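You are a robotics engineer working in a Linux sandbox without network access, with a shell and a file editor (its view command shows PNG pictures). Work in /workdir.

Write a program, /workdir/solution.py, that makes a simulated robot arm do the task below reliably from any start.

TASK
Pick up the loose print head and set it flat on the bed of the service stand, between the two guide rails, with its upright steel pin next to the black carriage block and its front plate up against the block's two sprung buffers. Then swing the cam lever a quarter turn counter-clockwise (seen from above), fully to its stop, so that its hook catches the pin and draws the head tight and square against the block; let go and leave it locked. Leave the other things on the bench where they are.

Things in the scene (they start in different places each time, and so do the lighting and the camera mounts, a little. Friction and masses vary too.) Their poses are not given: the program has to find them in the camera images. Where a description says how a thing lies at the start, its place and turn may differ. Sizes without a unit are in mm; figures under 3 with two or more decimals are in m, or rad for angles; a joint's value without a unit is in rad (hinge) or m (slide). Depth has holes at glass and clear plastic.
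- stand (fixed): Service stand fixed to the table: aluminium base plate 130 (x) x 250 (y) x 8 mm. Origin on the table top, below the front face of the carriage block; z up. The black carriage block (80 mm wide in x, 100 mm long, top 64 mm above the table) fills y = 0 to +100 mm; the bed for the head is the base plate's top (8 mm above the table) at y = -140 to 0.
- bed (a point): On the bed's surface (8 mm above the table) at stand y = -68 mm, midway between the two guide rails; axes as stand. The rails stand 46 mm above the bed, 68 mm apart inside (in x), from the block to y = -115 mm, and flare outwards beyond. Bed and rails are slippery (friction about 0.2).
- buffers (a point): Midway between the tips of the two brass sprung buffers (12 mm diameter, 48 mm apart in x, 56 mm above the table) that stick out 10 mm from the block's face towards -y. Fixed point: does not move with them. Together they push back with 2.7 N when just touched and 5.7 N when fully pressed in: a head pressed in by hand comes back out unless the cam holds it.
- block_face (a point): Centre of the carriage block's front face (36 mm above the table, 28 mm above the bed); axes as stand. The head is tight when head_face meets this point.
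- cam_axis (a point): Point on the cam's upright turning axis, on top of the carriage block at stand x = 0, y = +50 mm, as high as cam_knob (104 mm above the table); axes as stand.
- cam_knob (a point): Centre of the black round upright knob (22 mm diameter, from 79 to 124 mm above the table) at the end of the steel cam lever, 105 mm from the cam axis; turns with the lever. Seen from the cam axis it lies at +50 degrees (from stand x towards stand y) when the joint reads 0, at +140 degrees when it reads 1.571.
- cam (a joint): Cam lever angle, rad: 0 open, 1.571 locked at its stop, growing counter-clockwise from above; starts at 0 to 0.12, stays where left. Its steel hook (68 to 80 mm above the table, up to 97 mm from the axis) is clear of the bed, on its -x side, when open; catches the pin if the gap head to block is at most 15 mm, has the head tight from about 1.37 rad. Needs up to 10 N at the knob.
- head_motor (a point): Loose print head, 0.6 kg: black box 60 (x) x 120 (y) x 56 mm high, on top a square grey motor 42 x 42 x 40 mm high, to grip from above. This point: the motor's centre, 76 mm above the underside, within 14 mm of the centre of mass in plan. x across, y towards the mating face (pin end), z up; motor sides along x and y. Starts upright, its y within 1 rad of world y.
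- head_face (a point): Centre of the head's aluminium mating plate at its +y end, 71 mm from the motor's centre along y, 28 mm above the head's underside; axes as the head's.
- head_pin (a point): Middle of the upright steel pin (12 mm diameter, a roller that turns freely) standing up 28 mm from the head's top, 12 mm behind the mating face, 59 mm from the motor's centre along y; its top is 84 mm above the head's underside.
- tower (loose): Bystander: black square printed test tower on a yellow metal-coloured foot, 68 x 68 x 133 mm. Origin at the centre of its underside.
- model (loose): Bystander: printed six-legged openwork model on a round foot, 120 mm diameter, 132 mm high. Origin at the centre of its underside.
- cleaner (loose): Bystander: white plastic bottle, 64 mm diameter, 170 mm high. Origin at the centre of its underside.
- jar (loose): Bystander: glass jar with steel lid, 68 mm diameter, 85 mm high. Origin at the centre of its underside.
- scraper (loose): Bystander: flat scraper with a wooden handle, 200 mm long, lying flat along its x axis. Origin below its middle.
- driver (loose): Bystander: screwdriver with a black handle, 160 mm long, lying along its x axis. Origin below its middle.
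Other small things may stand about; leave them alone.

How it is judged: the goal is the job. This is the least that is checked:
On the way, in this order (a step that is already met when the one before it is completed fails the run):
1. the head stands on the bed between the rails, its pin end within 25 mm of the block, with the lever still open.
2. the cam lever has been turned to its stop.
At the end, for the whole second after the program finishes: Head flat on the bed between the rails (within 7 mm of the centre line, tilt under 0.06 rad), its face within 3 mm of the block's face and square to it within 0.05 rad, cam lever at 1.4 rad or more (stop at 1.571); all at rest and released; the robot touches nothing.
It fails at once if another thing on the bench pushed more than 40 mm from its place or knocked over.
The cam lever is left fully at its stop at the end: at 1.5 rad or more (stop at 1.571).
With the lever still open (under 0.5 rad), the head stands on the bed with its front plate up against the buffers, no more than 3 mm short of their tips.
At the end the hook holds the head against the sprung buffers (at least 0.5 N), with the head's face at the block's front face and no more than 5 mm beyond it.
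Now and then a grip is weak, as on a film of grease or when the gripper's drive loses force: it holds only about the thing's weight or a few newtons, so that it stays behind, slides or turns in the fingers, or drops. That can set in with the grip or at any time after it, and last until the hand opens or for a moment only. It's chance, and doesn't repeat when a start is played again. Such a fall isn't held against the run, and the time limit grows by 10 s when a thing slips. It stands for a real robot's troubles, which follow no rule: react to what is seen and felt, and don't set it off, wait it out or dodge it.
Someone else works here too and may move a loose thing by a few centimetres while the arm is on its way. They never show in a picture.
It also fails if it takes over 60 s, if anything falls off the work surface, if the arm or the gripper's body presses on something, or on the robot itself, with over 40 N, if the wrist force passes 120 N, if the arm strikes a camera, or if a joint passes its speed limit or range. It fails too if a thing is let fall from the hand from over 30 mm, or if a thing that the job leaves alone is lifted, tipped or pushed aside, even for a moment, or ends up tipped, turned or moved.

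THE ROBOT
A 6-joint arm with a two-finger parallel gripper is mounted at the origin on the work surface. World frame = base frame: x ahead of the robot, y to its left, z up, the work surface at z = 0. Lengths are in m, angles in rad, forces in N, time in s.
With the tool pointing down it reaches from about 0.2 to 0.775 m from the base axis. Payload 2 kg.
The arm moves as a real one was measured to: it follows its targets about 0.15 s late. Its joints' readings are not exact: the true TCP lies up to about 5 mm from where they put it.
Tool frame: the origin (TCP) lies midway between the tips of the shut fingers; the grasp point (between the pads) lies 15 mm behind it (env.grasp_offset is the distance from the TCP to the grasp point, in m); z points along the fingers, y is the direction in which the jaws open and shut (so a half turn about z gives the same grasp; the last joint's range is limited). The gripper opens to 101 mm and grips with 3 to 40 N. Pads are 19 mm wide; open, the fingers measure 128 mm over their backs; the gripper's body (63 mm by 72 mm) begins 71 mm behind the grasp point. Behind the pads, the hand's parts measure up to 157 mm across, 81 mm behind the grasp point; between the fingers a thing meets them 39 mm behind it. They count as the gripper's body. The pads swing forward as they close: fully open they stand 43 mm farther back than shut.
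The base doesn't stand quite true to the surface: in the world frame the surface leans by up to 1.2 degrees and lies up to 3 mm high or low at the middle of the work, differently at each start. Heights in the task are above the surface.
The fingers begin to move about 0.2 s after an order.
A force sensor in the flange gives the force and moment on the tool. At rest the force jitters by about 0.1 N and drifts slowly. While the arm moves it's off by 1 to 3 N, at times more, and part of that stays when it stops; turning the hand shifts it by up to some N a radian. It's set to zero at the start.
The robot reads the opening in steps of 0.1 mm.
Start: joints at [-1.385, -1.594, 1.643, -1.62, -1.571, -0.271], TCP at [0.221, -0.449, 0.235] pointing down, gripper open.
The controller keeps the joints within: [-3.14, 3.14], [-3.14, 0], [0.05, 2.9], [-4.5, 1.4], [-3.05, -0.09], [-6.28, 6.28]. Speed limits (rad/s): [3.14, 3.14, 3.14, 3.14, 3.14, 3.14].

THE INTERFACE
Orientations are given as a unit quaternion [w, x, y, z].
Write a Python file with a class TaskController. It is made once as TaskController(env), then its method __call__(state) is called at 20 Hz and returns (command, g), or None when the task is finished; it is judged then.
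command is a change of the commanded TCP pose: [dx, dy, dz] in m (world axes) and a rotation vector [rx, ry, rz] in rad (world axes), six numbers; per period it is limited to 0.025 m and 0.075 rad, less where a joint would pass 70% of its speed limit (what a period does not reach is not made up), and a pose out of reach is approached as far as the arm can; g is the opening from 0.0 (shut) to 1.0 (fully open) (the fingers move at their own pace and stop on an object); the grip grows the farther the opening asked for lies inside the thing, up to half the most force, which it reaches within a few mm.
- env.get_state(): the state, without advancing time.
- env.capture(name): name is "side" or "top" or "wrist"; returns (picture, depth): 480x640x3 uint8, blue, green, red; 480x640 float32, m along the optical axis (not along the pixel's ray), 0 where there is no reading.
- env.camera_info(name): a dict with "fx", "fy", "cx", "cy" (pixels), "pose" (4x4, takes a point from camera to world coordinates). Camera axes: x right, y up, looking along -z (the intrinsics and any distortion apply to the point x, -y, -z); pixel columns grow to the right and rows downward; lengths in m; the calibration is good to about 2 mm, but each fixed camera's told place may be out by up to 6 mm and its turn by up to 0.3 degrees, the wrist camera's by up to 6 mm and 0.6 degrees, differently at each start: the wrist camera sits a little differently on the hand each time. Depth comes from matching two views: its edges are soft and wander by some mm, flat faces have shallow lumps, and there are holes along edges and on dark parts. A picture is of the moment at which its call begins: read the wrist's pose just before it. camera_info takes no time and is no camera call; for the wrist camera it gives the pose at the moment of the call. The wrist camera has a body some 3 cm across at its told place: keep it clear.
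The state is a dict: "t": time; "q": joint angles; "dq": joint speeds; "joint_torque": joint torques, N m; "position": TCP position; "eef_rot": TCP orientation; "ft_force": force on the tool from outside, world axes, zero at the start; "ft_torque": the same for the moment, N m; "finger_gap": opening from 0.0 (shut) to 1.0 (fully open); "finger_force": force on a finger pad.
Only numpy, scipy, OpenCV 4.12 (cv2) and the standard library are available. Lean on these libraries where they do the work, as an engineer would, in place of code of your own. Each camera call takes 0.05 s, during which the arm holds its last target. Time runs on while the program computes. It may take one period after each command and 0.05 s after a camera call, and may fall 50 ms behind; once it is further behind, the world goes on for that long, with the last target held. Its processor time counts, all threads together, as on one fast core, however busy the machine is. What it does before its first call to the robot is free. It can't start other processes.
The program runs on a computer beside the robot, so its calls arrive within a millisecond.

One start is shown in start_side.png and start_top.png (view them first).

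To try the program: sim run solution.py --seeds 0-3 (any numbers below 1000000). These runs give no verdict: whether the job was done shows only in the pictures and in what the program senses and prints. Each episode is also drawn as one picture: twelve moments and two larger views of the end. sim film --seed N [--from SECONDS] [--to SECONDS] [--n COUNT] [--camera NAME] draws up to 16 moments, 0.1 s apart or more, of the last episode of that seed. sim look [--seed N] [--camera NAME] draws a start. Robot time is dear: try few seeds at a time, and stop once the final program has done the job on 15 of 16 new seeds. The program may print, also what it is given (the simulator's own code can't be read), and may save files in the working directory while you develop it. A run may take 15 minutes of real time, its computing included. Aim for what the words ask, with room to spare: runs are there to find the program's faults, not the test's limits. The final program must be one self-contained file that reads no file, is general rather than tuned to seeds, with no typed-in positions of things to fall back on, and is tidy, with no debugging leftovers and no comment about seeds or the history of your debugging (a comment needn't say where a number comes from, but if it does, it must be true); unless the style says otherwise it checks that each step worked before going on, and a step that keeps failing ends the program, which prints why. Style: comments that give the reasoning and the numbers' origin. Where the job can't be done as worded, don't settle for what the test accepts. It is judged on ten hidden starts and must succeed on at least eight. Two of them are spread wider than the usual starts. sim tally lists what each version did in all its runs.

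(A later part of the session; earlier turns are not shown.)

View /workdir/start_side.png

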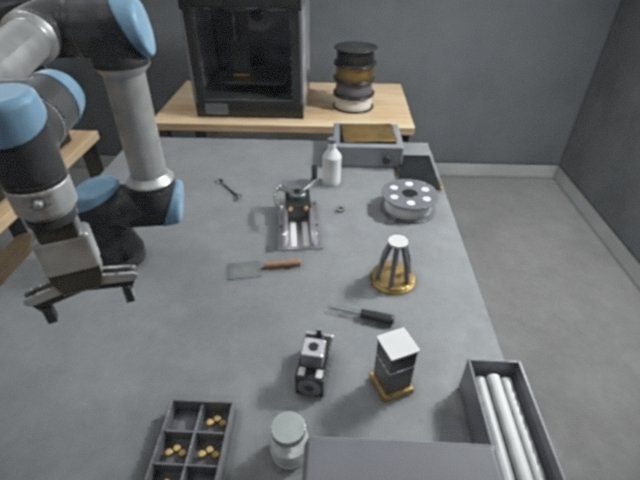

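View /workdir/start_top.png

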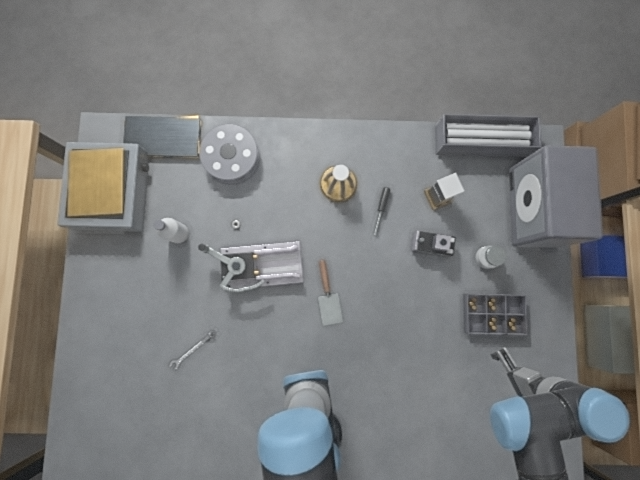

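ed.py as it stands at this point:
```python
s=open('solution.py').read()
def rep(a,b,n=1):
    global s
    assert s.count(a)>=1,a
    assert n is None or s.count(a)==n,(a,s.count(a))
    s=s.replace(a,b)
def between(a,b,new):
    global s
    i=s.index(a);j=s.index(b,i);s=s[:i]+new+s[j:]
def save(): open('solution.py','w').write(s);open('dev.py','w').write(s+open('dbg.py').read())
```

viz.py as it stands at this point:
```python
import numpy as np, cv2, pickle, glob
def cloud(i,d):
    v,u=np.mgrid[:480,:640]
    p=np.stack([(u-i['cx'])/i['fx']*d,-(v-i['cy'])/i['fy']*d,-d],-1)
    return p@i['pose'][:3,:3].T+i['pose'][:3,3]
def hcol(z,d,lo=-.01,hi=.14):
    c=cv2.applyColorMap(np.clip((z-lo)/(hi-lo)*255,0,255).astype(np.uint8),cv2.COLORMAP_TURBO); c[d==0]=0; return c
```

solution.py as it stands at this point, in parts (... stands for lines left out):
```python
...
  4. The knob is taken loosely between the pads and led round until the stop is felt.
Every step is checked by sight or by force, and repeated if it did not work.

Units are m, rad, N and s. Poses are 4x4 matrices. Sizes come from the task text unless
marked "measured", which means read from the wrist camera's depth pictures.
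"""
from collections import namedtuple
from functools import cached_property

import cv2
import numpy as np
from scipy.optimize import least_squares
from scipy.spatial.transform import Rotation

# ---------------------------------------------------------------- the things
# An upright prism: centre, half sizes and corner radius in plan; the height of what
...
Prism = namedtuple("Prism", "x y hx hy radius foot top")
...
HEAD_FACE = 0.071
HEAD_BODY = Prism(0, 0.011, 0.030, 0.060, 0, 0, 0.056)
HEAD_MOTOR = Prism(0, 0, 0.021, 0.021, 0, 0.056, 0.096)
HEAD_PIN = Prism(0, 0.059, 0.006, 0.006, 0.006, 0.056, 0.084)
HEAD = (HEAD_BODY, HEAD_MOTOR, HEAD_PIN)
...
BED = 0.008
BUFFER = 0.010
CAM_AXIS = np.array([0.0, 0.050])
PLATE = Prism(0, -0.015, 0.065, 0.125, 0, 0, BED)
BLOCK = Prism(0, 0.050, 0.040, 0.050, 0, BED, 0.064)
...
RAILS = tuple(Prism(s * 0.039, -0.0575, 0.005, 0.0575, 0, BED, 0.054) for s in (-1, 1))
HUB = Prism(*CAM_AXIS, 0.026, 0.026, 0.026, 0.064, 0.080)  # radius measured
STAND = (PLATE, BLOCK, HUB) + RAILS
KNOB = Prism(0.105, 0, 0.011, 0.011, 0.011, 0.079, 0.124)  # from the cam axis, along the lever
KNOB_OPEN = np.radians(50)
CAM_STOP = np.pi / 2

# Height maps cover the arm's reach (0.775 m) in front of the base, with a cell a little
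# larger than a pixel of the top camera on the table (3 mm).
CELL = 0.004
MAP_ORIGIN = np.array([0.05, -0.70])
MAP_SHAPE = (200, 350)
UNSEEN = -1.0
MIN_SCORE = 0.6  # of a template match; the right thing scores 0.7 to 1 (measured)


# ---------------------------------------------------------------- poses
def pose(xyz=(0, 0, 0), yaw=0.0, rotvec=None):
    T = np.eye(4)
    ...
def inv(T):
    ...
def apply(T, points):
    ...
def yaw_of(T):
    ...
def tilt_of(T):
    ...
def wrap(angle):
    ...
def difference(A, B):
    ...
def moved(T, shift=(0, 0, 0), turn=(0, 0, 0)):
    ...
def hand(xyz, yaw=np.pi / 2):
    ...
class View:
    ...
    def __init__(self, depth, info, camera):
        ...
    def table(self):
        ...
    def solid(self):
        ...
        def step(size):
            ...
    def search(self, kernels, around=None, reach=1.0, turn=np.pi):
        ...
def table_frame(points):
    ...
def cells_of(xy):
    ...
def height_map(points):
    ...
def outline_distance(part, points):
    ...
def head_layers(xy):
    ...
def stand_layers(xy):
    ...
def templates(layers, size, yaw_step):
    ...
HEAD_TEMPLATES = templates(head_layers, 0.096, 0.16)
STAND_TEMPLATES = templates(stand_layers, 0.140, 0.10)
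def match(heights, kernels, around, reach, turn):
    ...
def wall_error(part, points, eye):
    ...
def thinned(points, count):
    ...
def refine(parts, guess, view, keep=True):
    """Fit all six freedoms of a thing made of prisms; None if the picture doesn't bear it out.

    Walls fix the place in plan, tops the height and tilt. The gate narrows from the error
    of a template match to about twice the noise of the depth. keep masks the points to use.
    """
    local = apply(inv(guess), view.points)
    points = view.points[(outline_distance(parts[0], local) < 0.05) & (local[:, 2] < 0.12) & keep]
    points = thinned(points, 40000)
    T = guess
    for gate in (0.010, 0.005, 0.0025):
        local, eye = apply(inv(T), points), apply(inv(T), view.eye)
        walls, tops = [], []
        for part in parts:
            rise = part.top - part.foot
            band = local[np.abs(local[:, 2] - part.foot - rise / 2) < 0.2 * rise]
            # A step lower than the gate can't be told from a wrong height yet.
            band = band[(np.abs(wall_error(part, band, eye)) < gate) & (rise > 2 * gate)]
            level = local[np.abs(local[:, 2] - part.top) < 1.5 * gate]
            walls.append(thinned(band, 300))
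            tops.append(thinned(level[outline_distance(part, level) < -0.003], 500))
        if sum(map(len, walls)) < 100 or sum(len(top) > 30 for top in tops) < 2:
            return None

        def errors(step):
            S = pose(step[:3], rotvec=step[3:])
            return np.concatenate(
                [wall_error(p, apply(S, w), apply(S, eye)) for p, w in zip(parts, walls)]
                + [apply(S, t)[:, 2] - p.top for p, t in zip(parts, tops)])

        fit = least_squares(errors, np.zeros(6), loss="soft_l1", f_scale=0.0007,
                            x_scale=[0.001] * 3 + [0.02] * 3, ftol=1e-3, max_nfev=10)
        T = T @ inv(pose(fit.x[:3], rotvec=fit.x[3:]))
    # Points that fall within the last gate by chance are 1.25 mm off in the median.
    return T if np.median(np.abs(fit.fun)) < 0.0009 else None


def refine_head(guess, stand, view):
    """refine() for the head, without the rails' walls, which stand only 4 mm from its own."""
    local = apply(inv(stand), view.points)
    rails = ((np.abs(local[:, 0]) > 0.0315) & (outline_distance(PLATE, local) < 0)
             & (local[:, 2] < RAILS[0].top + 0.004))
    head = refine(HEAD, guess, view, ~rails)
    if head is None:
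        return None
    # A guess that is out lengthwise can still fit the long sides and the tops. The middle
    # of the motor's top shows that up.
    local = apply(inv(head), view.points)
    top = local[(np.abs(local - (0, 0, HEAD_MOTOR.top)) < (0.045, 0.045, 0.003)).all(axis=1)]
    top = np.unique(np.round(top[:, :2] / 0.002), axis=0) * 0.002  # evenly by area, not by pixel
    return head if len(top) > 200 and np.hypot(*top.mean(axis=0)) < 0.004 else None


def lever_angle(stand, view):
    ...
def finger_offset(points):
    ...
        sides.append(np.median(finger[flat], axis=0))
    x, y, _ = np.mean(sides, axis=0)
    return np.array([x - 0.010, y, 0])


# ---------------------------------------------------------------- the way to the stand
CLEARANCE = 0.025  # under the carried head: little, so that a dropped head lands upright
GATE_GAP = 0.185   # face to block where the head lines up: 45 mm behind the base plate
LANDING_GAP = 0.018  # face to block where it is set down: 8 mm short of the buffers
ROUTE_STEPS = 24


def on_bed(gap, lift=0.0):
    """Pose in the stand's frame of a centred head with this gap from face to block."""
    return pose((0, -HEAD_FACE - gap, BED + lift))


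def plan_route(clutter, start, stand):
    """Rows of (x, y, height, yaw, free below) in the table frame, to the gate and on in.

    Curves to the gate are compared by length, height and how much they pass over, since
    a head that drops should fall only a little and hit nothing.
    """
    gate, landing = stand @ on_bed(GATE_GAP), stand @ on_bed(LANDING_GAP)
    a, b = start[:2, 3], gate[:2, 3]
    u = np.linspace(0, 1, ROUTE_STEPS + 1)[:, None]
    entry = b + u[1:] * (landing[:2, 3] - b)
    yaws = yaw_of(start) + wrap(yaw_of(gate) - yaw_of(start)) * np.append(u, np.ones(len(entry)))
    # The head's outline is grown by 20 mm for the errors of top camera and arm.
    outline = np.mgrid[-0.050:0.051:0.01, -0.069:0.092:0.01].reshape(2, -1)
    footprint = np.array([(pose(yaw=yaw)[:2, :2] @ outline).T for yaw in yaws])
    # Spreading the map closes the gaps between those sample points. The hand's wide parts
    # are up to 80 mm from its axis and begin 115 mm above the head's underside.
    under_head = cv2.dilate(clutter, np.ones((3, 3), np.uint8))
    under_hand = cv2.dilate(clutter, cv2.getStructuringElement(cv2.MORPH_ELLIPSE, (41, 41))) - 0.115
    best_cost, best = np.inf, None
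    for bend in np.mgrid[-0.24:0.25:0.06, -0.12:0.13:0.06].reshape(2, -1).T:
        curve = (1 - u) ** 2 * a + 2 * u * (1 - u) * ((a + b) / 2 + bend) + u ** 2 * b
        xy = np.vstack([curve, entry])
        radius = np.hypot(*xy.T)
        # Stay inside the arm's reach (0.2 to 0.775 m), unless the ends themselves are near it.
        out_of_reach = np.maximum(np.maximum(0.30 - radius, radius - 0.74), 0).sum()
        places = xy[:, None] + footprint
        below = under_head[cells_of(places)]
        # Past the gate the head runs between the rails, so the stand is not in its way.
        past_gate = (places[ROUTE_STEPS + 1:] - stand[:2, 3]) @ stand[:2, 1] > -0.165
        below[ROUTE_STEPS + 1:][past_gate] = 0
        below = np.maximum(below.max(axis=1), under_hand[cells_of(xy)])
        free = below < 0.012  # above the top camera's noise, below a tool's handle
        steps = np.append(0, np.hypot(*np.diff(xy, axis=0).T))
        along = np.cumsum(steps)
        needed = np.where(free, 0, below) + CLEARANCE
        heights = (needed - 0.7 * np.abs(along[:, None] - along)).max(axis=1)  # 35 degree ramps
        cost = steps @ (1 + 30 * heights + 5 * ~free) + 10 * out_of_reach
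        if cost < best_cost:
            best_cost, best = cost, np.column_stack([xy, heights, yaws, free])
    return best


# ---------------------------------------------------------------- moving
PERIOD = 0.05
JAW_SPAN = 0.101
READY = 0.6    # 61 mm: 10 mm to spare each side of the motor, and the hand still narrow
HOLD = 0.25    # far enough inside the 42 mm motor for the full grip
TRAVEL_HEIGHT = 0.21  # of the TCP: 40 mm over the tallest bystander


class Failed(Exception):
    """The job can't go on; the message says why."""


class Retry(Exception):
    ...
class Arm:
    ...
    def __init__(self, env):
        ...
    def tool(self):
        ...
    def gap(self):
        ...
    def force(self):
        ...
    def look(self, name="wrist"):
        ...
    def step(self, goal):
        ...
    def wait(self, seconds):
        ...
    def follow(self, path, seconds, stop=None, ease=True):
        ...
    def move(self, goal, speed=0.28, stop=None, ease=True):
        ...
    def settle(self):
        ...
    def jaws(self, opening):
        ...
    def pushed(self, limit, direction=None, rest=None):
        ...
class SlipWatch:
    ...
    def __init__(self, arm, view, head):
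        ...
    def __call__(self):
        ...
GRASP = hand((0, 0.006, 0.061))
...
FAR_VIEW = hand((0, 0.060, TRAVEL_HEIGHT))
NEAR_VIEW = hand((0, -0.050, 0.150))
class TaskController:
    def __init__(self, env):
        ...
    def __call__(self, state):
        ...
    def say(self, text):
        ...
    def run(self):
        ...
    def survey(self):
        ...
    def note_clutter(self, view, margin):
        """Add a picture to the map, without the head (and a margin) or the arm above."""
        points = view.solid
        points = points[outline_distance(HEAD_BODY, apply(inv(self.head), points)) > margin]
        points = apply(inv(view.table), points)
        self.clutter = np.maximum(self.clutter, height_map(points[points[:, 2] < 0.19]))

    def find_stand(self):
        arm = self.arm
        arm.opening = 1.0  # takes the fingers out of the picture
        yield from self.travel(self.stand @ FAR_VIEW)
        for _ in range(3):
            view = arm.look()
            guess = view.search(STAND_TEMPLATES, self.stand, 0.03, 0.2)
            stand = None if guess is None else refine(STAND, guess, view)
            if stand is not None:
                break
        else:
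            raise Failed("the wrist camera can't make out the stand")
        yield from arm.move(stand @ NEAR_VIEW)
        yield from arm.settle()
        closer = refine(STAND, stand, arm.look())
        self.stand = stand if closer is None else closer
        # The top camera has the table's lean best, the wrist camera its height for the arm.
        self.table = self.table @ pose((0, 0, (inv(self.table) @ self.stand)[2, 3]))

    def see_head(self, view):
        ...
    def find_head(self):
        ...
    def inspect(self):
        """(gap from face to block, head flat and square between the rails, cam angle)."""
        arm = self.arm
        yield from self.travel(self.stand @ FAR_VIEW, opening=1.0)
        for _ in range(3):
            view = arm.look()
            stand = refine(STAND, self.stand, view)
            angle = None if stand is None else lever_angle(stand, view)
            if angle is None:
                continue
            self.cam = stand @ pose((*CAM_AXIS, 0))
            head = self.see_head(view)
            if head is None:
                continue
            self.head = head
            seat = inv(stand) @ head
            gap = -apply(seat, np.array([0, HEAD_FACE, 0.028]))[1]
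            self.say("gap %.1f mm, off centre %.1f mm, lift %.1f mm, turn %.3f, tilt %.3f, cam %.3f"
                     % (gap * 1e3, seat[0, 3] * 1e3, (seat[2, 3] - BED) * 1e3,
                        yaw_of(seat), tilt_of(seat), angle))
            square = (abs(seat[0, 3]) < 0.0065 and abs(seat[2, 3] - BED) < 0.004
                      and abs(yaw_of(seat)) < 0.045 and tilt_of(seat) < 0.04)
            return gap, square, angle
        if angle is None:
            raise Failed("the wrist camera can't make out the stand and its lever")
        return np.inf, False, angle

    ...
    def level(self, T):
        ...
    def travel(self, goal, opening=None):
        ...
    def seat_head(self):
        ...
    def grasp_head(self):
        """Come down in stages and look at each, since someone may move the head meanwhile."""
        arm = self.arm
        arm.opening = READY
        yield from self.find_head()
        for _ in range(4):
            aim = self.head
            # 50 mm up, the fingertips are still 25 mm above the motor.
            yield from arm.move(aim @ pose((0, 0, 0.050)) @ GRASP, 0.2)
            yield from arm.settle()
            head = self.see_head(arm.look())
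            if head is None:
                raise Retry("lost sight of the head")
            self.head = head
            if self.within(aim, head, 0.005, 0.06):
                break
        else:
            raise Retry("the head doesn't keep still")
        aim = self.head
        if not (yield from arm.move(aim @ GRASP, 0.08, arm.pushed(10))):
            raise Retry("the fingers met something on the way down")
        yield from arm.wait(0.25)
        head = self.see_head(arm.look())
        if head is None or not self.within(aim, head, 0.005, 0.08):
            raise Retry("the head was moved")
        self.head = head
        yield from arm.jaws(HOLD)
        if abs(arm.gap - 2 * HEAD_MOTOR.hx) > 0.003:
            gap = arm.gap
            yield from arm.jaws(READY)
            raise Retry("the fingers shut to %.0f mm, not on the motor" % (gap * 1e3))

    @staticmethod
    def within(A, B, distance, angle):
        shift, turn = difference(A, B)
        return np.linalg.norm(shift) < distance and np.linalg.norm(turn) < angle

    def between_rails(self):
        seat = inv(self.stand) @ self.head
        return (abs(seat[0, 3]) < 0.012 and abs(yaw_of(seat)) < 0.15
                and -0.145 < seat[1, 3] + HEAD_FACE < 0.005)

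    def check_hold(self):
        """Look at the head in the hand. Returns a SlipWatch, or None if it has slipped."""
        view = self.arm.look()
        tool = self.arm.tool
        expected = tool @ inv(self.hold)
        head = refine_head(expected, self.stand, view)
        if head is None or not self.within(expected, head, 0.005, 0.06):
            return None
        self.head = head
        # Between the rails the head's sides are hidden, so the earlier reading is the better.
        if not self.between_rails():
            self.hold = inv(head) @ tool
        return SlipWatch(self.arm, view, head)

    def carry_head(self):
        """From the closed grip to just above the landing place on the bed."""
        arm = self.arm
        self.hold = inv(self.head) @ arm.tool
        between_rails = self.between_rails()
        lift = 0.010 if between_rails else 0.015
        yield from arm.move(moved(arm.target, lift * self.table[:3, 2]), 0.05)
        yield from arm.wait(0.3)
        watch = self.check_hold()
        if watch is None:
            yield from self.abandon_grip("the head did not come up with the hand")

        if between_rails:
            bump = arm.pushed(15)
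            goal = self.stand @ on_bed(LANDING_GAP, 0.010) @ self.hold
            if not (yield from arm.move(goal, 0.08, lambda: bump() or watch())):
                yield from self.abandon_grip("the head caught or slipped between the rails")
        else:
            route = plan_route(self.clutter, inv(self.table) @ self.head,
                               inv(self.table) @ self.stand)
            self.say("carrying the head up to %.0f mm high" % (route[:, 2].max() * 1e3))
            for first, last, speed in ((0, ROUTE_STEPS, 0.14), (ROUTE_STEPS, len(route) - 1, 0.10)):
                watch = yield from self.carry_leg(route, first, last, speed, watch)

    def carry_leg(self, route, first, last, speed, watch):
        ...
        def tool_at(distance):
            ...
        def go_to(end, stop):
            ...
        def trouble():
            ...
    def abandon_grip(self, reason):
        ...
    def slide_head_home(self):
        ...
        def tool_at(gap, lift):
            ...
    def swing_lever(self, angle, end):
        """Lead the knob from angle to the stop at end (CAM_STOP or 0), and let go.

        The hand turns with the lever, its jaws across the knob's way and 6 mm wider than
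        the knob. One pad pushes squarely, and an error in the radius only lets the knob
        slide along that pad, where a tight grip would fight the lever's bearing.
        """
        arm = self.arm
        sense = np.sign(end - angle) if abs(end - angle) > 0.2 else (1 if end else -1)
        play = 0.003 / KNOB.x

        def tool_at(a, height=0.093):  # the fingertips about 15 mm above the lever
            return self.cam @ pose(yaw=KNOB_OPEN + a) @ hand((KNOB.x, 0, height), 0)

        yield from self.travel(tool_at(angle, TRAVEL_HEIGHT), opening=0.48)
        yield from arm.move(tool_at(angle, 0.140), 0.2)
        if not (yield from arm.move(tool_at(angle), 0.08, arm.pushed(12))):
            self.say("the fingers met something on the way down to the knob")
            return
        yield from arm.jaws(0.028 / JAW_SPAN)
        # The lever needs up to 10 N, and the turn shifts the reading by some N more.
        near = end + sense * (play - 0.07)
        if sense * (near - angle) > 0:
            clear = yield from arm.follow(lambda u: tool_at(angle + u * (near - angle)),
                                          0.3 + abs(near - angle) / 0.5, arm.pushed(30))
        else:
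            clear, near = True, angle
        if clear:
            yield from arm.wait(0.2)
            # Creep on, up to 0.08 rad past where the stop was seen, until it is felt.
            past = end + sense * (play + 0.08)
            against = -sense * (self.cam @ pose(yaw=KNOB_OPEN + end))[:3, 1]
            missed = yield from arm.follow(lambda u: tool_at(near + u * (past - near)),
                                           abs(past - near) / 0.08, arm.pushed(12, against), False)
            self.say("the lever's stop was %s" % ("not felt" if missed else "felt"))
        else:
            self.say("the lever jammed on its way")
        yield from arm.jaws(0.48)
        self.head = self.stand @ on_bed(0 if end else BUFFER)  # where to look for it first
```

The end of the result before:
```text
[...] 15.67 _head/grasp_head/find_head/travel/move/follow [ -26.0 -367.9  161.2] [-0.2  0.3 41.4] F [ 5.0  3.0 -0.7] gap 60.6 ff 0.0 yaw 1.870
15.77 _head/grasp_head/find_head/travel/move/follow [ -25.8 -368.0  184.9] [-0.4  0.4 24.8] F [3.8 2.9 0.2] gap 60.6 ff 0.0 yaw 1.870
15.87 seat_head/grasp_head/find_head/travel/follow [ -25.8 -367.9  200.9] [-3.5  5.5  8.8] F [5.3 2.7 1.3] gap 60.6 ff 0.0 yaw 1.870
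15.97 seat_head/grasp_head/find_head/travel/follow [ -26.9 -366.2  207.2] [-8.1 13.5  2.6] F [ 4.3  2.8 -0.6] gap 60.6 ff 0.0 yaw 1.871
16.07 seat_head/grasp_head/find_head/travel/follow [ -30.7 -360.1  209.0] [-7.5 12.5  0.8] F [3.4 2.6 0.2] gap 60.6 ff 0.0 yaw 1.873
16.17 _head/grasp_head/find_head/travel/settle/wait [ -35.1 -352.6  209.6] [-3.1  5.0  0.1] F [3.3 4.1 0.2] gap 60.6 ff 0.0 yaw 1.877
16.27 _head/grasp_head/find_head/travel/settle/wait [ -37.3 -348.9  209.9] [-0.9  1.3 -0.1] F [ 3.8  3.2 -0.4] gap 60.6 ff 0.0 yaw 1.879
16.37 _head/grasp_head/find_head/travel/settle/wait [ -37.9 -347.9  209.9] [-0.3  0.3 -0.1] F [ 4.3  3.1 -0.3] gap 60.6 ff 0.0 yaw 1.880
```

```bash
cd /workdir; export OPENBLAS_NUM_THREADS=1; cat > t4.py <<'E'
import sys,pickle,glob
from solution import *
np.set_printoptions(precision=1,suppress=True,linewidth=200)
rng=np.random.default_rng(0)
for f in sorted(glob.glob('data/r_*')):
    L,P,tb,S,cl=pickle.load(open(f,'rb'))
    V=[View(d,i,moved(i['pose'],-tool[:3,:3]@ce)) for t,n,d,i,tool,ce in P if n=='wrist'][1:3]
    for v,sg in zip(V,(.004,.001)):
        r=[]
        for k in range(12):
            q=refine(STAND,S@pose((*rng.normal(size=2)*sg,0),rng.normal()*sg*6),v);r.append(np.nan if q is None else (inv(S)@q)[1,3]*1e3)
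        print(f,np.array(r))
L,P,tb,S,cl=pickle.load(open('data/r_2243177.pkl','rb'))
for t,n,d,i,tool,ce in P:
    if 10<t<12 and n=='wrist':
        v=View(d,i,moved(i['pose'],-tool[:3,:3]@ce));g=tool@inv(GRASP)
        for k in range(12):
            q=refine(HEAD,g@pose((*rng.normal(size=2)*.001,0),rng.normal()*.006),v)
            print(t,None if q is None else ((inv(g)@q)[:3,3]*1e3,difference(g,q)[1]*1e3))
E
python3 t4.py
```

```text
data/r_2238765.pkl [1.  1.  1.  1.  1.  1.  1.  1.  0.9 1.  1.  1. ]
data/r_2238765.pkl [-0.7 -4.9  0.   0.1 -0.   0.  -0.  -0.7 -2.2 -2.4  0.1 -2.1]
data/r_2241018.pkl [0.5 0.5 0.5 0.5 0.5 0.5 0.5 0.5 0.5 0.4 0.5 0.4]
data/r_2241018.pkl [ 0.  -0.5 -2.6  0.1  0.1 -0.4 -0.  -0.4 -0.   0.   0.   0.1]
data/r_2241019.pkl [0.9 0.9 0.9 0.9 0.9 0.8 0.9 0.9 0.9 0.8 0.9 0.9]
data/r_2241019.pkl [-3.5 -0.8  0.2 -4.1 -3.8 -4.3 -2.9 -3.9 -0.   0.2  0.2 -0. ]
data/r_2242142.pkl [ 0.4  0.5  0.4  0.4  0.3  0.4  0.4 -7.9  0.4  0.4  0.4  0.4]
data/r_2242142.pkl [-1.5 -0.1  0.2  0.  -1.6 -3.5  0.1 -1.6 -1.6  0.1 -0.6 -0.4]
data/r_2242144.pkl [0.9 0.9 0.9 0.9 0.9 0.8 0.9 1.  0.9 0.9 0.9 0.9]
data/r_2242144.pkl [-3.2 -0.8 -2.7 -0.2 -1.1 -0.9 -0.3 -0.1 -0.2 -0.3 -1.  -0.2]
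data/r_2242380.pkl [0.6 0.6 0.6 0.6 0.6 0.6 0.6 0.6 0.6 0.7 0.6 0.7]
data/r_2242380.pkl [-0.2 -0.3 -0.2 -1.1 -0.2 -0.2 -0.2 -0.  -0.2 -0.1 -0.3 -0.1]
data/r_2243177.pkl [0.7 0.8 0.8 0.7 0.7 0.7 0.8 0.8 0.7 0.7 0.8 0.7]
data/r_2243177.pkl [-0.2 -0.3 -0.3 -4.7 -0.1 -0.2 -0.4 -1.1 -0.2 -0.3 -0.2 -0.5]
10.125 (array([-0.2,  0.3, -0.2]), array([ 0.5, -0.7, -1.2]))
10.125 (array([-0.4,  0.2, -0.2]), array([-0.8,  3.6, -0.2]))
10.125 (array([-0.5,  0.2, -0.2]), array([-1.1,  2.8, -0.8]))
10.125 (array([-0.9,  0.2, -0.2]), array([-0.6,  1.4, -6.9]))
10.125 (array([-0.3,  0.3, -0.3]), array([ 0.2,  2.1, -1.8]))
10.125 (array([-0.1,  0.3, -0.3]), array([0.5, 0.1, 0.5]))
10.125 (array([-0.9,  0.2, -0.2]), array([ -0.3,  -0.7, -10. ]))
10.125 (array([-0.7,  0.3, -0.2]), array([-0.4,  1.5, -6.8]))
10.125 (array([-0.3,  0.3, -0.3]), array([ 0.2,  1.7, -0.3]))
10.125 (array([-0.4,  0.2, -0.3]), array([-0.7,  3.4,  0.2]))
10.125 (array([-0.5,  0.2, -0.2]), array([-0.5, -0. , -4.4]))
10.125 (array([-0.5,  0.2, -0.3]), array([-0.9,  2.3, -2.6]))
11.5833 (array([-0.8,  0.2, -0.3]), array([-2.6,  4.4,  9.2]))
11.5833 (array([-1. ,  0.2, -0.3]), array([-3.2,  5.5,  8.1]))
11.5833 (array([-1. ,  0.3, -0.3]), array([-2.7,  5.9,  8.7]))
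11.5833 (array([-0.8,  0.2, -0.3]), array([-2.8,  4.2,  8.9]))
11.5833 (array([-1. ,  0.3, -0.3]), array([-2.8,  5.6,  7.7]))
11.5833 (array([-0.9,  0.2, -0.3]), array([-2.9,  3.9,  8.4]))
11.5833 (array([-1. ,  0.3, -0.3]), array([-2.6,  5.4,  6.2]))
11.5833 (array([-0.8,  0.3, -0.3]), array([-1.6,  2.1,  5.6]))
11.5833 (array([-0.9,  0.3, -0.3]), array([-0.9,  4.9,  8.3]))
11.5833 (array([-1. ,  0.3, -0.3]), array([-2.4,  5.7,  7.9]))
11.5833 (array([-1. ,  0.2, -0.3]), array([-2.4,  3.7,  6.8]))
11.5833 (array([-0.9,  0.3, -0.3]), array([-2.1,  3.5,  6.8]))
```

```bash
cd /workdir; export OPENBLAS_NUM_THREADS=1; python3 - <<'E'
from ed import *
rep("def refine_head(",'''def refine_stand(guess, view):
    """refine() for the stand, without what the prisms leave out and would be taken for a
    wall: buffers and rail ends at the block's face, the flares, and a head on the bed."""
    stand = guess
    for _ in range(2):  # the second time the mask, too, is in the right place
        x, y, z = apply(inv(stand), view.points).T
        raised = z > BED + 0.006
        buffers = (np.abs(x) > 0.012) & (np.abs(y + 0.012) < 0.024)
        on_the_bed = (np.abs(x) < 0.031) & (y < -0.006)
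        stand = refine(STAND, stand, view, ~(raised & (buffers | on_the_bed | (y < -0.105))))
        if stand is None:
            break
    return stand


def refine_head(''')
rep("else refine(STAND, guess, view)","else refine_stand(guess, view)")
rep("closer = refine(STAND, stand, arm.look())","closer = refine_stand(stand, arm.look())")
rep("stand = refine(STAND, self.stand, view)","stand = refine_stand(self.stand, view)")
save()
E
sed -i 's/refine(STAND,/refine_stand(/' t4.py an.py; sed -i '/^L,P,tb,S,cl=pickle.load(open(.data.r_2243177/,$d' t4.py; python3 t4.py
sed 's/^    return T if np.median/    print("   med %.2f"%(1e3*np.median(np.abs(fit.fun))),[len(w) for w in walls],[len(t) for t in tops])\n&/; s/^    return head if len(top)/    print("   top",len(top),top.mean(0))\n&/' solution.py > sv.py; sed 's/from solution/from sv/' an.py > an2.py; python3 an2.py 2243177
```

```text
data/r_2238765.pkl [1.  1.  1.  1.  1.1 1.  1.  1.5 1.  1.  1.  1. ]
data/r_2238765.pkl [0.4 0.4 0.4 0.4 0.4 0.4 0.4 0.3 0.4 0.3 0.4 0.4]
data/r_2241018.pkl [0.4 0.4 0.4 0.4 0.4 0.4 0.5 0.4 0.4 0.4 0.4 0.5]
data/r_2241018.pkl [0.4 0.4 0.4 0.4 0.4 0.4 0.4 0.4 0.4 0.4 0.5 0.5]
data/r_2241019.pkl [0.9 0.9 0.9 0.9 0.8 0.8 0.9 0.9 1.  0.9 0.9 0.9]
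data/r_2241019.pkl [0.4 0.4 0.4 0.5 0.4 0.5 0.5 0.4 0.5 0.5 0.4 0.4]
data/r_2242142.pkl [0.4 1.3 0.4 0.4 0.4 0.4 0.5 0.4 0.4 0.4 0.4 0.4]
data/r_2242142.pkl [0.4 0.5 0.4 0.4 0.5 0.5 0.5 0.5 0.5 0.4 0.4 0.4]
data/r_2242144.pkl [0.9 0.9 0.9 0.9 0.9 0.8 0.9 0.9 0.9 0.9 0.9 0.9]
data/r_2242144.pkl [0.2 0.2 0.1 0.2 0.2 0.1 0.2 0.1 0.2 0.2 0.2 0.2]
data/r_2242380.pkl [0.6 0.6 0.6 0.6 0.6 0.6 0.6 0.6 0.6 0.6 0.6 0.6]
data/r_2242380.pkl [ 0.   0.1  0.1  0.   0.  -0.   0.   0.1 -0.   0.   0.   0. ]
data/r_2243177.pkl [0.7 0.8 0.7 0.8 0.8 0.7 0.7 0.7 0.8 0.8 0.7 0.7]
data/r_2243177.pkl [ 0.  -0.  -0.   0.   0.   0.  -0.   0.   0.  -0.1  0.   0. ]
   med 0.51 [290, 219, 93, 109, 45] [486, 448, 486, 136, 139]
   med 0.50 [157, 222, 93, 116, 42] [488, 444, 493, 129, 131]
4.4 stand [0.2 0.8 0.5] [0.0023 0.0021 0.0015] 0.07156367312670031
   med 0.49 [286, 50, 54, 204, 83] [477, 452, 364, 255, 253]
   med 0.51 [274, 48, 54, 202, 94] [478, 453, 364, 253, 251]
5.5 stand [-0.1  0.  -0. ] [-0.0001  0.0003 -0.0003] None
   med 0.40 [153, 205, 78] [460, 497, 74]
   top 535 [-0.0001  0.002 ]
10.1 inhand [-0.6  0.2 -0.2] [ 0.0005  0.0004 -0.0048]
   med 0.34 [184, 276, 104] [487, 449, 96]
   top 539 [-0.0026  0.0026]
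11.6 inhand [-0.6  0.2 -0.3] [-0.0015  0.0017  0.0081]
   med 0.37 [296, 207, 80] [461, 497, 72]
   top 535 [-0.0006  0.0018]
17.3 inhand [-0.6  0.2 -0.2] [-0.0006 -0.0003 -0.0011]
   med 0.38 [188, 276, 108] [488, 455, 98]
   top 527 [-0.0018  0.0029]
18.7 inhand [-1.   0.2 -0.2] [-0.0015  0.0002  0.0012]
   med 0.35 [180, 274, 105] [488, 450, 102]
   top 530 [-0.0028  0.0028]
21.7 inhand [-0.7  0.2 -0.3] [-0.0005  0.003   0.0076]
   med 0.36 [190, 276, 101] [488, 449, 98]
   top 537 [-0.0029  0.0026]
24.6 inhand [-0.7  0.1 -0.3] [-0.0026  0.0026  0.0081]
   med 0.34 [163, 276, 112] [485, 450, 97]
   top 524 [-0.002   0.0029]
25.6 inhand [-1.2  0.1 -0.3] [-0.0021  0.0039  0.0031]
   med 0.56 [276, 175, 101, 16, 66] [499, 444, 474, 134, 127]
   med 0.55 [251, 178, 97, 17, 69] [498, 441, 477, 129, 134]
30.4 stand [0.1 0.6 0.4] [0.0016 0.0011 0.0025] 0.0699092645317495
   med 0.44 [260, 275, 180] [483, 422, 54]
   top 422 [-0.0007  0.0026]
      head [ -0.  -10.2   0.2] [-0.0021 -0.0029 -0.0037]
```

```bash
cd /workdir; export OPENBLAS_NUM_THREADS=1; python3 - <<'E'
from ed import *
rep("(0.045, 0.045, 0.003)","(0.045, 0.045, 0.002)")
rep("np.hypot(*top.mean(axis=0)) < 0.004","np.hypot(*top.mean(axis=0)) < 0.006")
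rep("""    # of the motor's top shows that up.
""","""    # of the motor's top shows that up; fingers beside it shift that by 4 mm at most (measured).
""")
rep("""        if head is None or not self.within(expected, head, 0.005, 0.06):
            return None
""","""        if head is None:
            return None
        # The pads square the head sideways; it can only slide along them or nod between them.
        change = inv(expected) @ head
        slide = apply(change, GRASP[:3, 3]) - GRASP[:3, 3]
        if np.hypot(*slide[1:]) > 0.003 or abs(change[2, 1]) > 0.03:
            return None
""")
rep("""        points = view.solid
        points = points[outline_distance(HEAD_BODY, apply(inv(self.head), points)) > margin]
        points = apply(inv(view.table), points)
""","""        to_head = inv(self.head)
        apart = wall_error(HEAD_BODY, apply(to_head, view.solid), apply(to_head, view.eye))
        points = apply(inv(view.table), view.solid[apart > margin])
""")
rep("aim @ GRASP, 0.08,","aim @ GRASP, 0.05,")
rep("opening=0.48","opening=ROUND_KNOB");rep("arm.jaws(0.48)","arm.jaws(ROUND_KNOB)")
rep("TRAVEL_HEIGHT = 0.21 ","ROUND_KNOB = 0.42  # 10 mm to spare each side of the knob\nTRAVEL_HEIGHT = 0.21 ")
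save()
E
sed -i 's/TMAX=58/TMAX=59.5/' dbg.py; cat solution.py dbg.py > dev.py; sim run dev.py --seeds 3-7
```

```text
seed 3: ran (38.43 s, 1.97 s of it while the program computed)
  peaks (forces smoothed over 0.04 s; joint_speed as a share of its limit): {'wrist_N': 19.07, 'joint_speed': 0.37}; upsets: ['head was moved 25 mm at 2.3 s']
  printed:
     12.9 s  carrying the head up to 56 mm high
     26.4 s  gap 10.2 mm, off centre -0.2 mm, lift 0.1 mm, turn 0.007, tilt 0.003, cam 0.100
     34.2 s  the lever's stop was felt
     36.9 s  gap 0.1 mm, off centre 3.8 mm, lift 0.1 mm, turn -0.000, tilt 0.004, cam 1.573
     36.9 s  done: the head is tight and the lever at its stop
    log 2244713 camerr [0.00037811 0.00103155 0.        ]
seed 4: ran (35.57 s, 1.87 s of it while the program computed)
  peaks (forces smoothed over 0.04 s; joint_speed as a share of its limit): {'wrist_N': 20.61, 'joint_speed': 0.41}
  printed:
     12.2 s  carrying the head up to 25 mm high
     23.5 s  gap 10.2 mm, off centre -0.2 mm, lift 0.2 mm, turn 0.007, tilt 0.002, cam 0.072
     31.4 s  the lever's stop was felt
     34.0 s  gap 0.3 mm, off centre 4.3 mm, lift 0.3 mm, turn 0.003, tilt 0.009, cam 1.568
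     34.0 s  done: the head is tight and the lever at its stop
    log 2244714 camerr [0.0001552  0.00089896 0.        ]
seed 5: ran (38.04 s, 1.79 s of it while the program computed)
  peaks (forces smoothed over 0.04 s; joint_speed as a share of its limit): {'wrist_N': 20.12, 'joint_speed': 0.36}
  printed:
     12.7 s  carrying the head up to 53 mm high
     25.6 s  gap 10.2 mm, off centre -0.0 mm, lift 0.4 mm, turn 0.002, tilt 0.003, cam 0.009
     33.8 s  the lever's stop was felt
     36.5 s  gap 0.8 mm, off centre 4.1 mm, lift 0.3 mm, turn 0.009, tilt 0.008, cam 1.572
     36.5 s  done: the head is tight and the lever at its stop
    log 2244712 camerr [0.00348105 0.00220752 0.        ]
seed 6: ran (34.95 s, 1.85 s of it while the program computed)
  peaks (forces smoothed over 0.04 s; joint_speed as a share of its limit): {'wrist_N': 19.55, 'joint_speed': 0.36}
  printed:
     12.2 s  carrying the head up to 25 mm high
     23.0 s  gap 10.2 mm, off centre 0.3 mm, lift 0.0 mm, turn 0.009, tilt 0.002, cam 0.119
     30.7 s  the lever's stop was felt
     33.4 s  gap 0.2 mm, off centre 4.1 mm, lift 0.1 mm, turn 0.009, tilt 0.005, cam 1.573
     33.4 s  done: the head is tight and the lever at its stop
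    log 2244715 camerr [-3.39350299e-05  2.60372396e-03  0.00000000e+00]
seed 7: ran (36.41 s, 1.86 s of it while the program computed)
  peaks (forces smoothed over 0.04 s; joint_speed as a share of its limit): {'wrist_N': 19.28, 'joint_speed': 0.36}
  printed:
     12.5 s  carrying the head up to 25 mm high
     24.3 s  gap 9.9 mm, off centre 0.4 mm, lift 0.2 mm, turn 0.006, tilt 0.002, cam 0.033
     32.2 s  the lever's stop was felt
     34.9 s  gap 0.2 mm, off centre 4.1 mm, lift 0.2 mm, turn -0.001, tilt 0.010, cam 1.569
     34.9 s  done: the head is tight and the lever at its stop
    log 2245083 camerr [-0.00048854 -0.00066607  0.        ]
seed 3 drawn, picture: /workdir/pics/film_17_3.png
seed 4 drawn, picture: /workdir/pics/film_17_4.png
seed 5 drawn, picture: /workdir/pics/film_17_5.png
seed 6 drawn, picture: /workdir/pics/film_17_6.png
seed 7 drawn, picture: /workdir/pics/film_17_7.png
5 run
```

View /workdir/pics/film_17_3.png

```bash
cd /workdir; cat > rt.py <<'E'
import sys,pickle
from solution import *
from viz import hcol
o=[]
for id in sys.argv[1:]:
    L,P,tb,S,cl=pickle.load(open('data/r_%s.pkl'%id,'rb'))
    im=cv2.resize(hcol(cl,np.ones_like(cl),0,.1),None,fx=3,fy=3,interpolation=0)
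    for k,(t,n,p,tg,f,g,ff,y) in enumerate(L):
        if 'carry_leg' in n and k%8==0:
            c=np.array([[-.03,-.055],[.03,-.055],[.03,.065],[-.03,.065]])@pose(yaw=y-np.pi/2)[:2,:2].T+p[:2]
            cv2.polylines(im,[((c-MAP_ORIGIN)/CELL*3)[:,::-1].astype(np.int32)],True,(255,255,255))
    o.append(im[::-1,::-1][:,150:1000])
if len(o)%2:o.append(o[0]*0)
cv2.imwrite('m.png',np.vstack([np.hstack(o[k:k+2]) for k in range(0,len(o),2)]))
E
python3 rt.py 2244713 2244712 2244714 2245083
```

View /workdir/m.png

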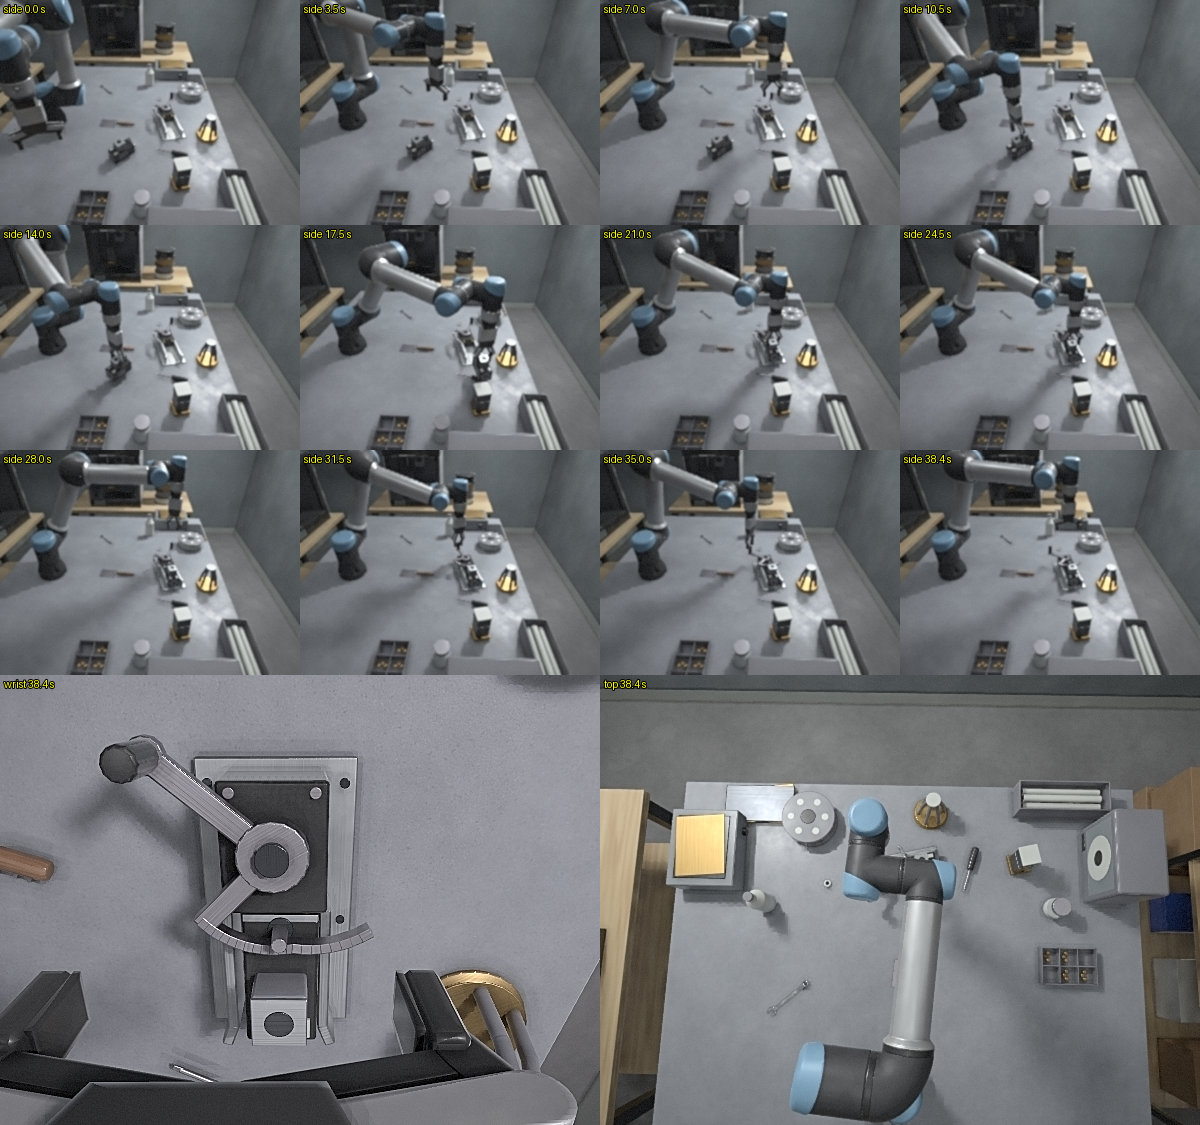

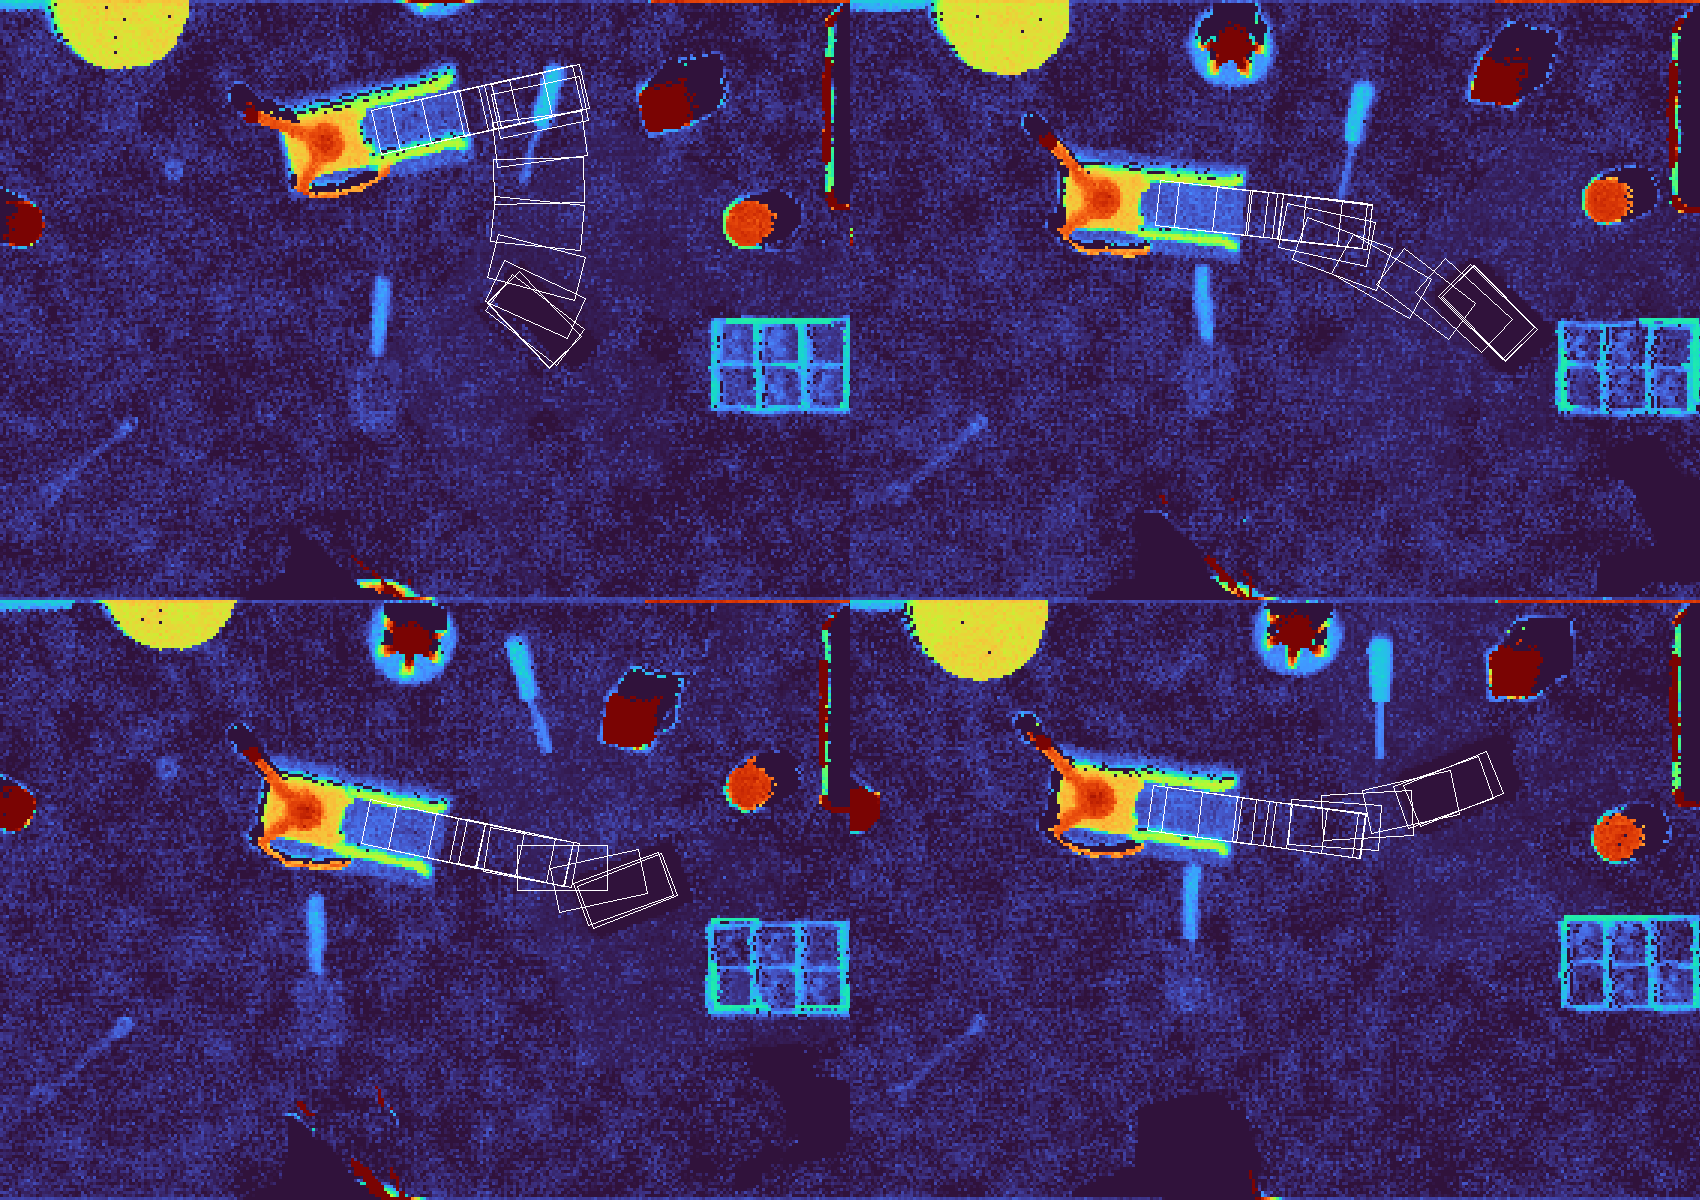

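```bash
cd /workdir; export OPENBLAS_NUM_THREADS=1; python3 - <<'E'
from ed import *
rep("MAP_SHAPE = (200, 350)","MAP_SHAPE = (220, 350)")
between("GATE_GAP = 0.185","LANDING_GAP",'''# The gate is where the head lines up with the rails: (gap from face to block, added cost).
# The first lies 55 mm behind the base plate, for going in low through the flares. The second
# lies over the rails, where a dropped head could topple: only for when the first is blocked
# or out of reach.
GATES = ((0.195, 0.0), (0.060, 1.5))
''')
between("def plan_route","# ---------------------------------------------------------------- moving",'''def plan_route(clutter, start, stand):
    """Rows of (x, y, height, yaw, free below) in the table frame, to the gate and on in.

    Curves to the gate are compared by length, height and how much they pass over, since
    a head that drops should fall only a little and hit nothing.
    """
    u = np.linspace(0, 1, ROUTE_STEPS + 1)[:, None]
    turn = wrap(yaw_of(stand) - yaw_of(start))
    yaws = yaw_of(start) + turn * np.append(u, np.ones(ROUTE_STEPS))
    # The head's outline is grown by 20 mm for the errors of top camera and arm.
    outline = np.mgrid[-0.050:0.051:0.01, -0.069:0.092:0.01].reshape(2, -1)
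    footprint = np.array([(pose(yaw=yaw)[:2, :2] @ outline).T for yaw in yaws])
    # Spreading the map closes the gaps between those sample points. The hand's wide parts
    # reach 80 mm from its axis and begin 115 mm above the head's underside.
    under_head = cv2.dilate(clutter, np.ones((3, 3), np.uint8))
    disc = cv2.getStructuringElement(cv2.MORPH_ELLIPSE, (41, 41))
    under_hand = cv2.dilate(clutter, disc) - 0.115
    bends = np.mgrid[-0.24:0.25:0.06, -0.12:0.13:0.06].reshape(2, -1).T
    origin, landing = start[:2, 3], (stand @ on_bed(LANDING_GAP))[:2, 3]
    routes = []
    for (gap, added_cost), bend in product(GATES, bends):
        gate = (stand @ on_bed(gap))[:2, 3]
        control = (origin + gate) / 2 + bend
        xy = np.vstack([(1 - u) ** 2 * origin + 2 * u * (1 - u) * control + u ** 2 * gate,
                        gate + u[1:] * (landing - gate)])
        places = xy[:, None] + footprint
        below = under_head[cells_of(places)]
        # Past the gate the head runs between the rails, so the stand is not in its way.
        on_stand = (places[ROUTE_STEPS + 1:] - stand[:2, 3]) @ stand[:2, 1] > -0.165
        below[ROUTE_STEPS + 1:][on_stand] = 0
        below = np.maximum(below.max(axis=1), under_hand[cells_of(xy)])
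        free = below < 0.012  # above the top camera's noise, below a tool's handle
        steps = np.append(0, np.hypot(*np.diff(xy, axis=0).T))
        along = np.cumsum(steps)
        needed = np.where(free, 0, below) + CLEARANCE
        heights = (needed - 0.7 * np.abs(along[:, None] - along)).max(axis=1)  # 35 degree ramps
        radius = np.hypot(*xy.T)  # the arm reaches from 0.2 to 0.775 m
        overreach = np.maximum(np.maximum(0.28 - radius, radius - 0.765), 0).sum()
        # In metres of path: 33 mm of height double a stretch, a thing below adds five times it.
        cost = steps @ (1 + 30 * heights + 5 * ~free) + 30 * overreach + added_cost
        routes.append((cost, np.column_stack([xy, heights, yaws, free])))
    return min(routes, key=lambda route: route[0])[1]


''')
rep("from functools import cached_property\n","from functools import cached_property\nfrom itertools import product\n")
rep("-0.145 < seat[1, 3] + HEAD_FACE < 0.005","-0.180 < seat[1, 3] + HEAD_FACE < 0.005")
rep("    def between_rails(self):\n",'    def between_rails(self):\n        """The head is lined up with the rails: between them, or right at their mouth."""\n')
between("            bump = arm.pushed(15)\n            goal","        else:\n            route",'''            # Square it up where it is, then go straight on.
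            bump = arm.pushed(15)
            here = -(inv(self.stand) @ self.head)[1, 3] - HEAD_FACE
            for gap in (max(here, LANDING_GAP), LANDING_GAP):
                goal = self.stand @ on_bed(gap, 0.010) @ self.hold
                if not (yield from arm.move(goal, 0.08, lambda: bump() or watch())):
                    yield from self.abandon_grip("the head caught or slipped between the rails")
''')
save()
E
cat > inj1.py <<'E'

# drop the head once, with its face about 30 mm onto the plate; later claim it is not square once
_B2=TaskController
class TaskController(_B2):
    done=False;lied=False
    def __call__(s,st):
        if not s.done and getattr(s,'hold',None) is not None and s.arm.opening==HOLD:
            y=(inv(s.stand)@s.arm.tool@inv(s.hold))[1,3]+HEAD_FACE
            if y>-0.135: s.done=True;s.t0=st['t'];print('inject drop',st['t'])
        r=super().__call__(st)
        if r is not None and s.done and st['t']<s.t0+.3: r=(r[0],.5)
        return r
E
cat > inj2.py <<'E'

GATES=GATES[1:]
_B2=TaskController
class TaskController(_B2):
    lied=False
    def inspect(s):
        g,q,a=yield from super().inspect()
        if a>1 and not s.lied: s.lied=True;q=False
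        return g,q,a
E
cat dev.py inj1.py > d1.py; cat dev.py inj2.py > d2.py; sim run d1.py --seeds 8-8; sim run d2.py --seeds 9-9
```

```text
seed 8: ran (47.31 s, 2.16 s of it while the program computed)
  peaks (forces smoothed over 0.04 s; joint_speed as a share of its limit): {'wrist_N': 17.4, 'joint_speed': 0.37}; upsets: ['head was moved 16 mm at 9.3 s']
  printed:
     13.6 s  carrying the head up to 55 mm high
    inject drop 19.9917
     22.1 s  again: the head slipped in the fingers
     35.0 s  gap 9.8 mm, off centre 0.9 mm, lift -0.1 mm, turn 0.008, tilt 0.003, cam 0.103
     43.0 s  the lever's stop was felt
     45.7 s  gap -0.2 mm, off centre 3.6 mm, lift -0.2 mm, turn -0.003, tilt 0.006, cam 1.570
     45.7 s  done: the head is tight and the lever at its stop
    log 2246060 camerr [-0.00142134 -0.00086162  0.        ]
seed 8 drawn, picture: /workdir/pics/film_18_8.png
1 run
seed 9: ran (60.47 s, 2.52 s of it while the program computed)
  peaks (forces smoothed over 0.04 s; joint_speed as a share of its limit): {'wrist_N': 18.11, 'joint_speed': 0.43}; upsets: ['head was moved 22 mm at 9.0 s']
  printed:
     13.8 s  carrying the head up to 86 mm high
     26.3 s  gap 9.4 mm, off centre 0.2 mm, lift -0.2 mm, turn -0.000, tilt 0.002, cam 0.084
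     34.3 s  the lever's stop was felt
     37.0 s  gap -0.3 mm, off centre 4.1 mm, lift -0.2 mm, turn -0.001, tilt 0.006, cam 1.567
     45.5 s  the lever's stop was felt
     48.0 s  gap 9.4 mm, off centre 4.1 mm, lift -0.2 mm, turn 0.004, tilt 0.001, cam -0.002
     56.2 s  the lever's stop was felt
     58.9 s  gap -0.3 mm, off centre 4.2 mm, lift -0.1 mm, turn 0.000, tilt 0.003, cam 1.566
     58.9 s  done: the head is tight and the lever at its stop
    log 2247001 camerr [0.00037394 0.00337164 0.        ]
seed 9 drawn, picture: /workdir/pics/film_19_9.png
1 run
```

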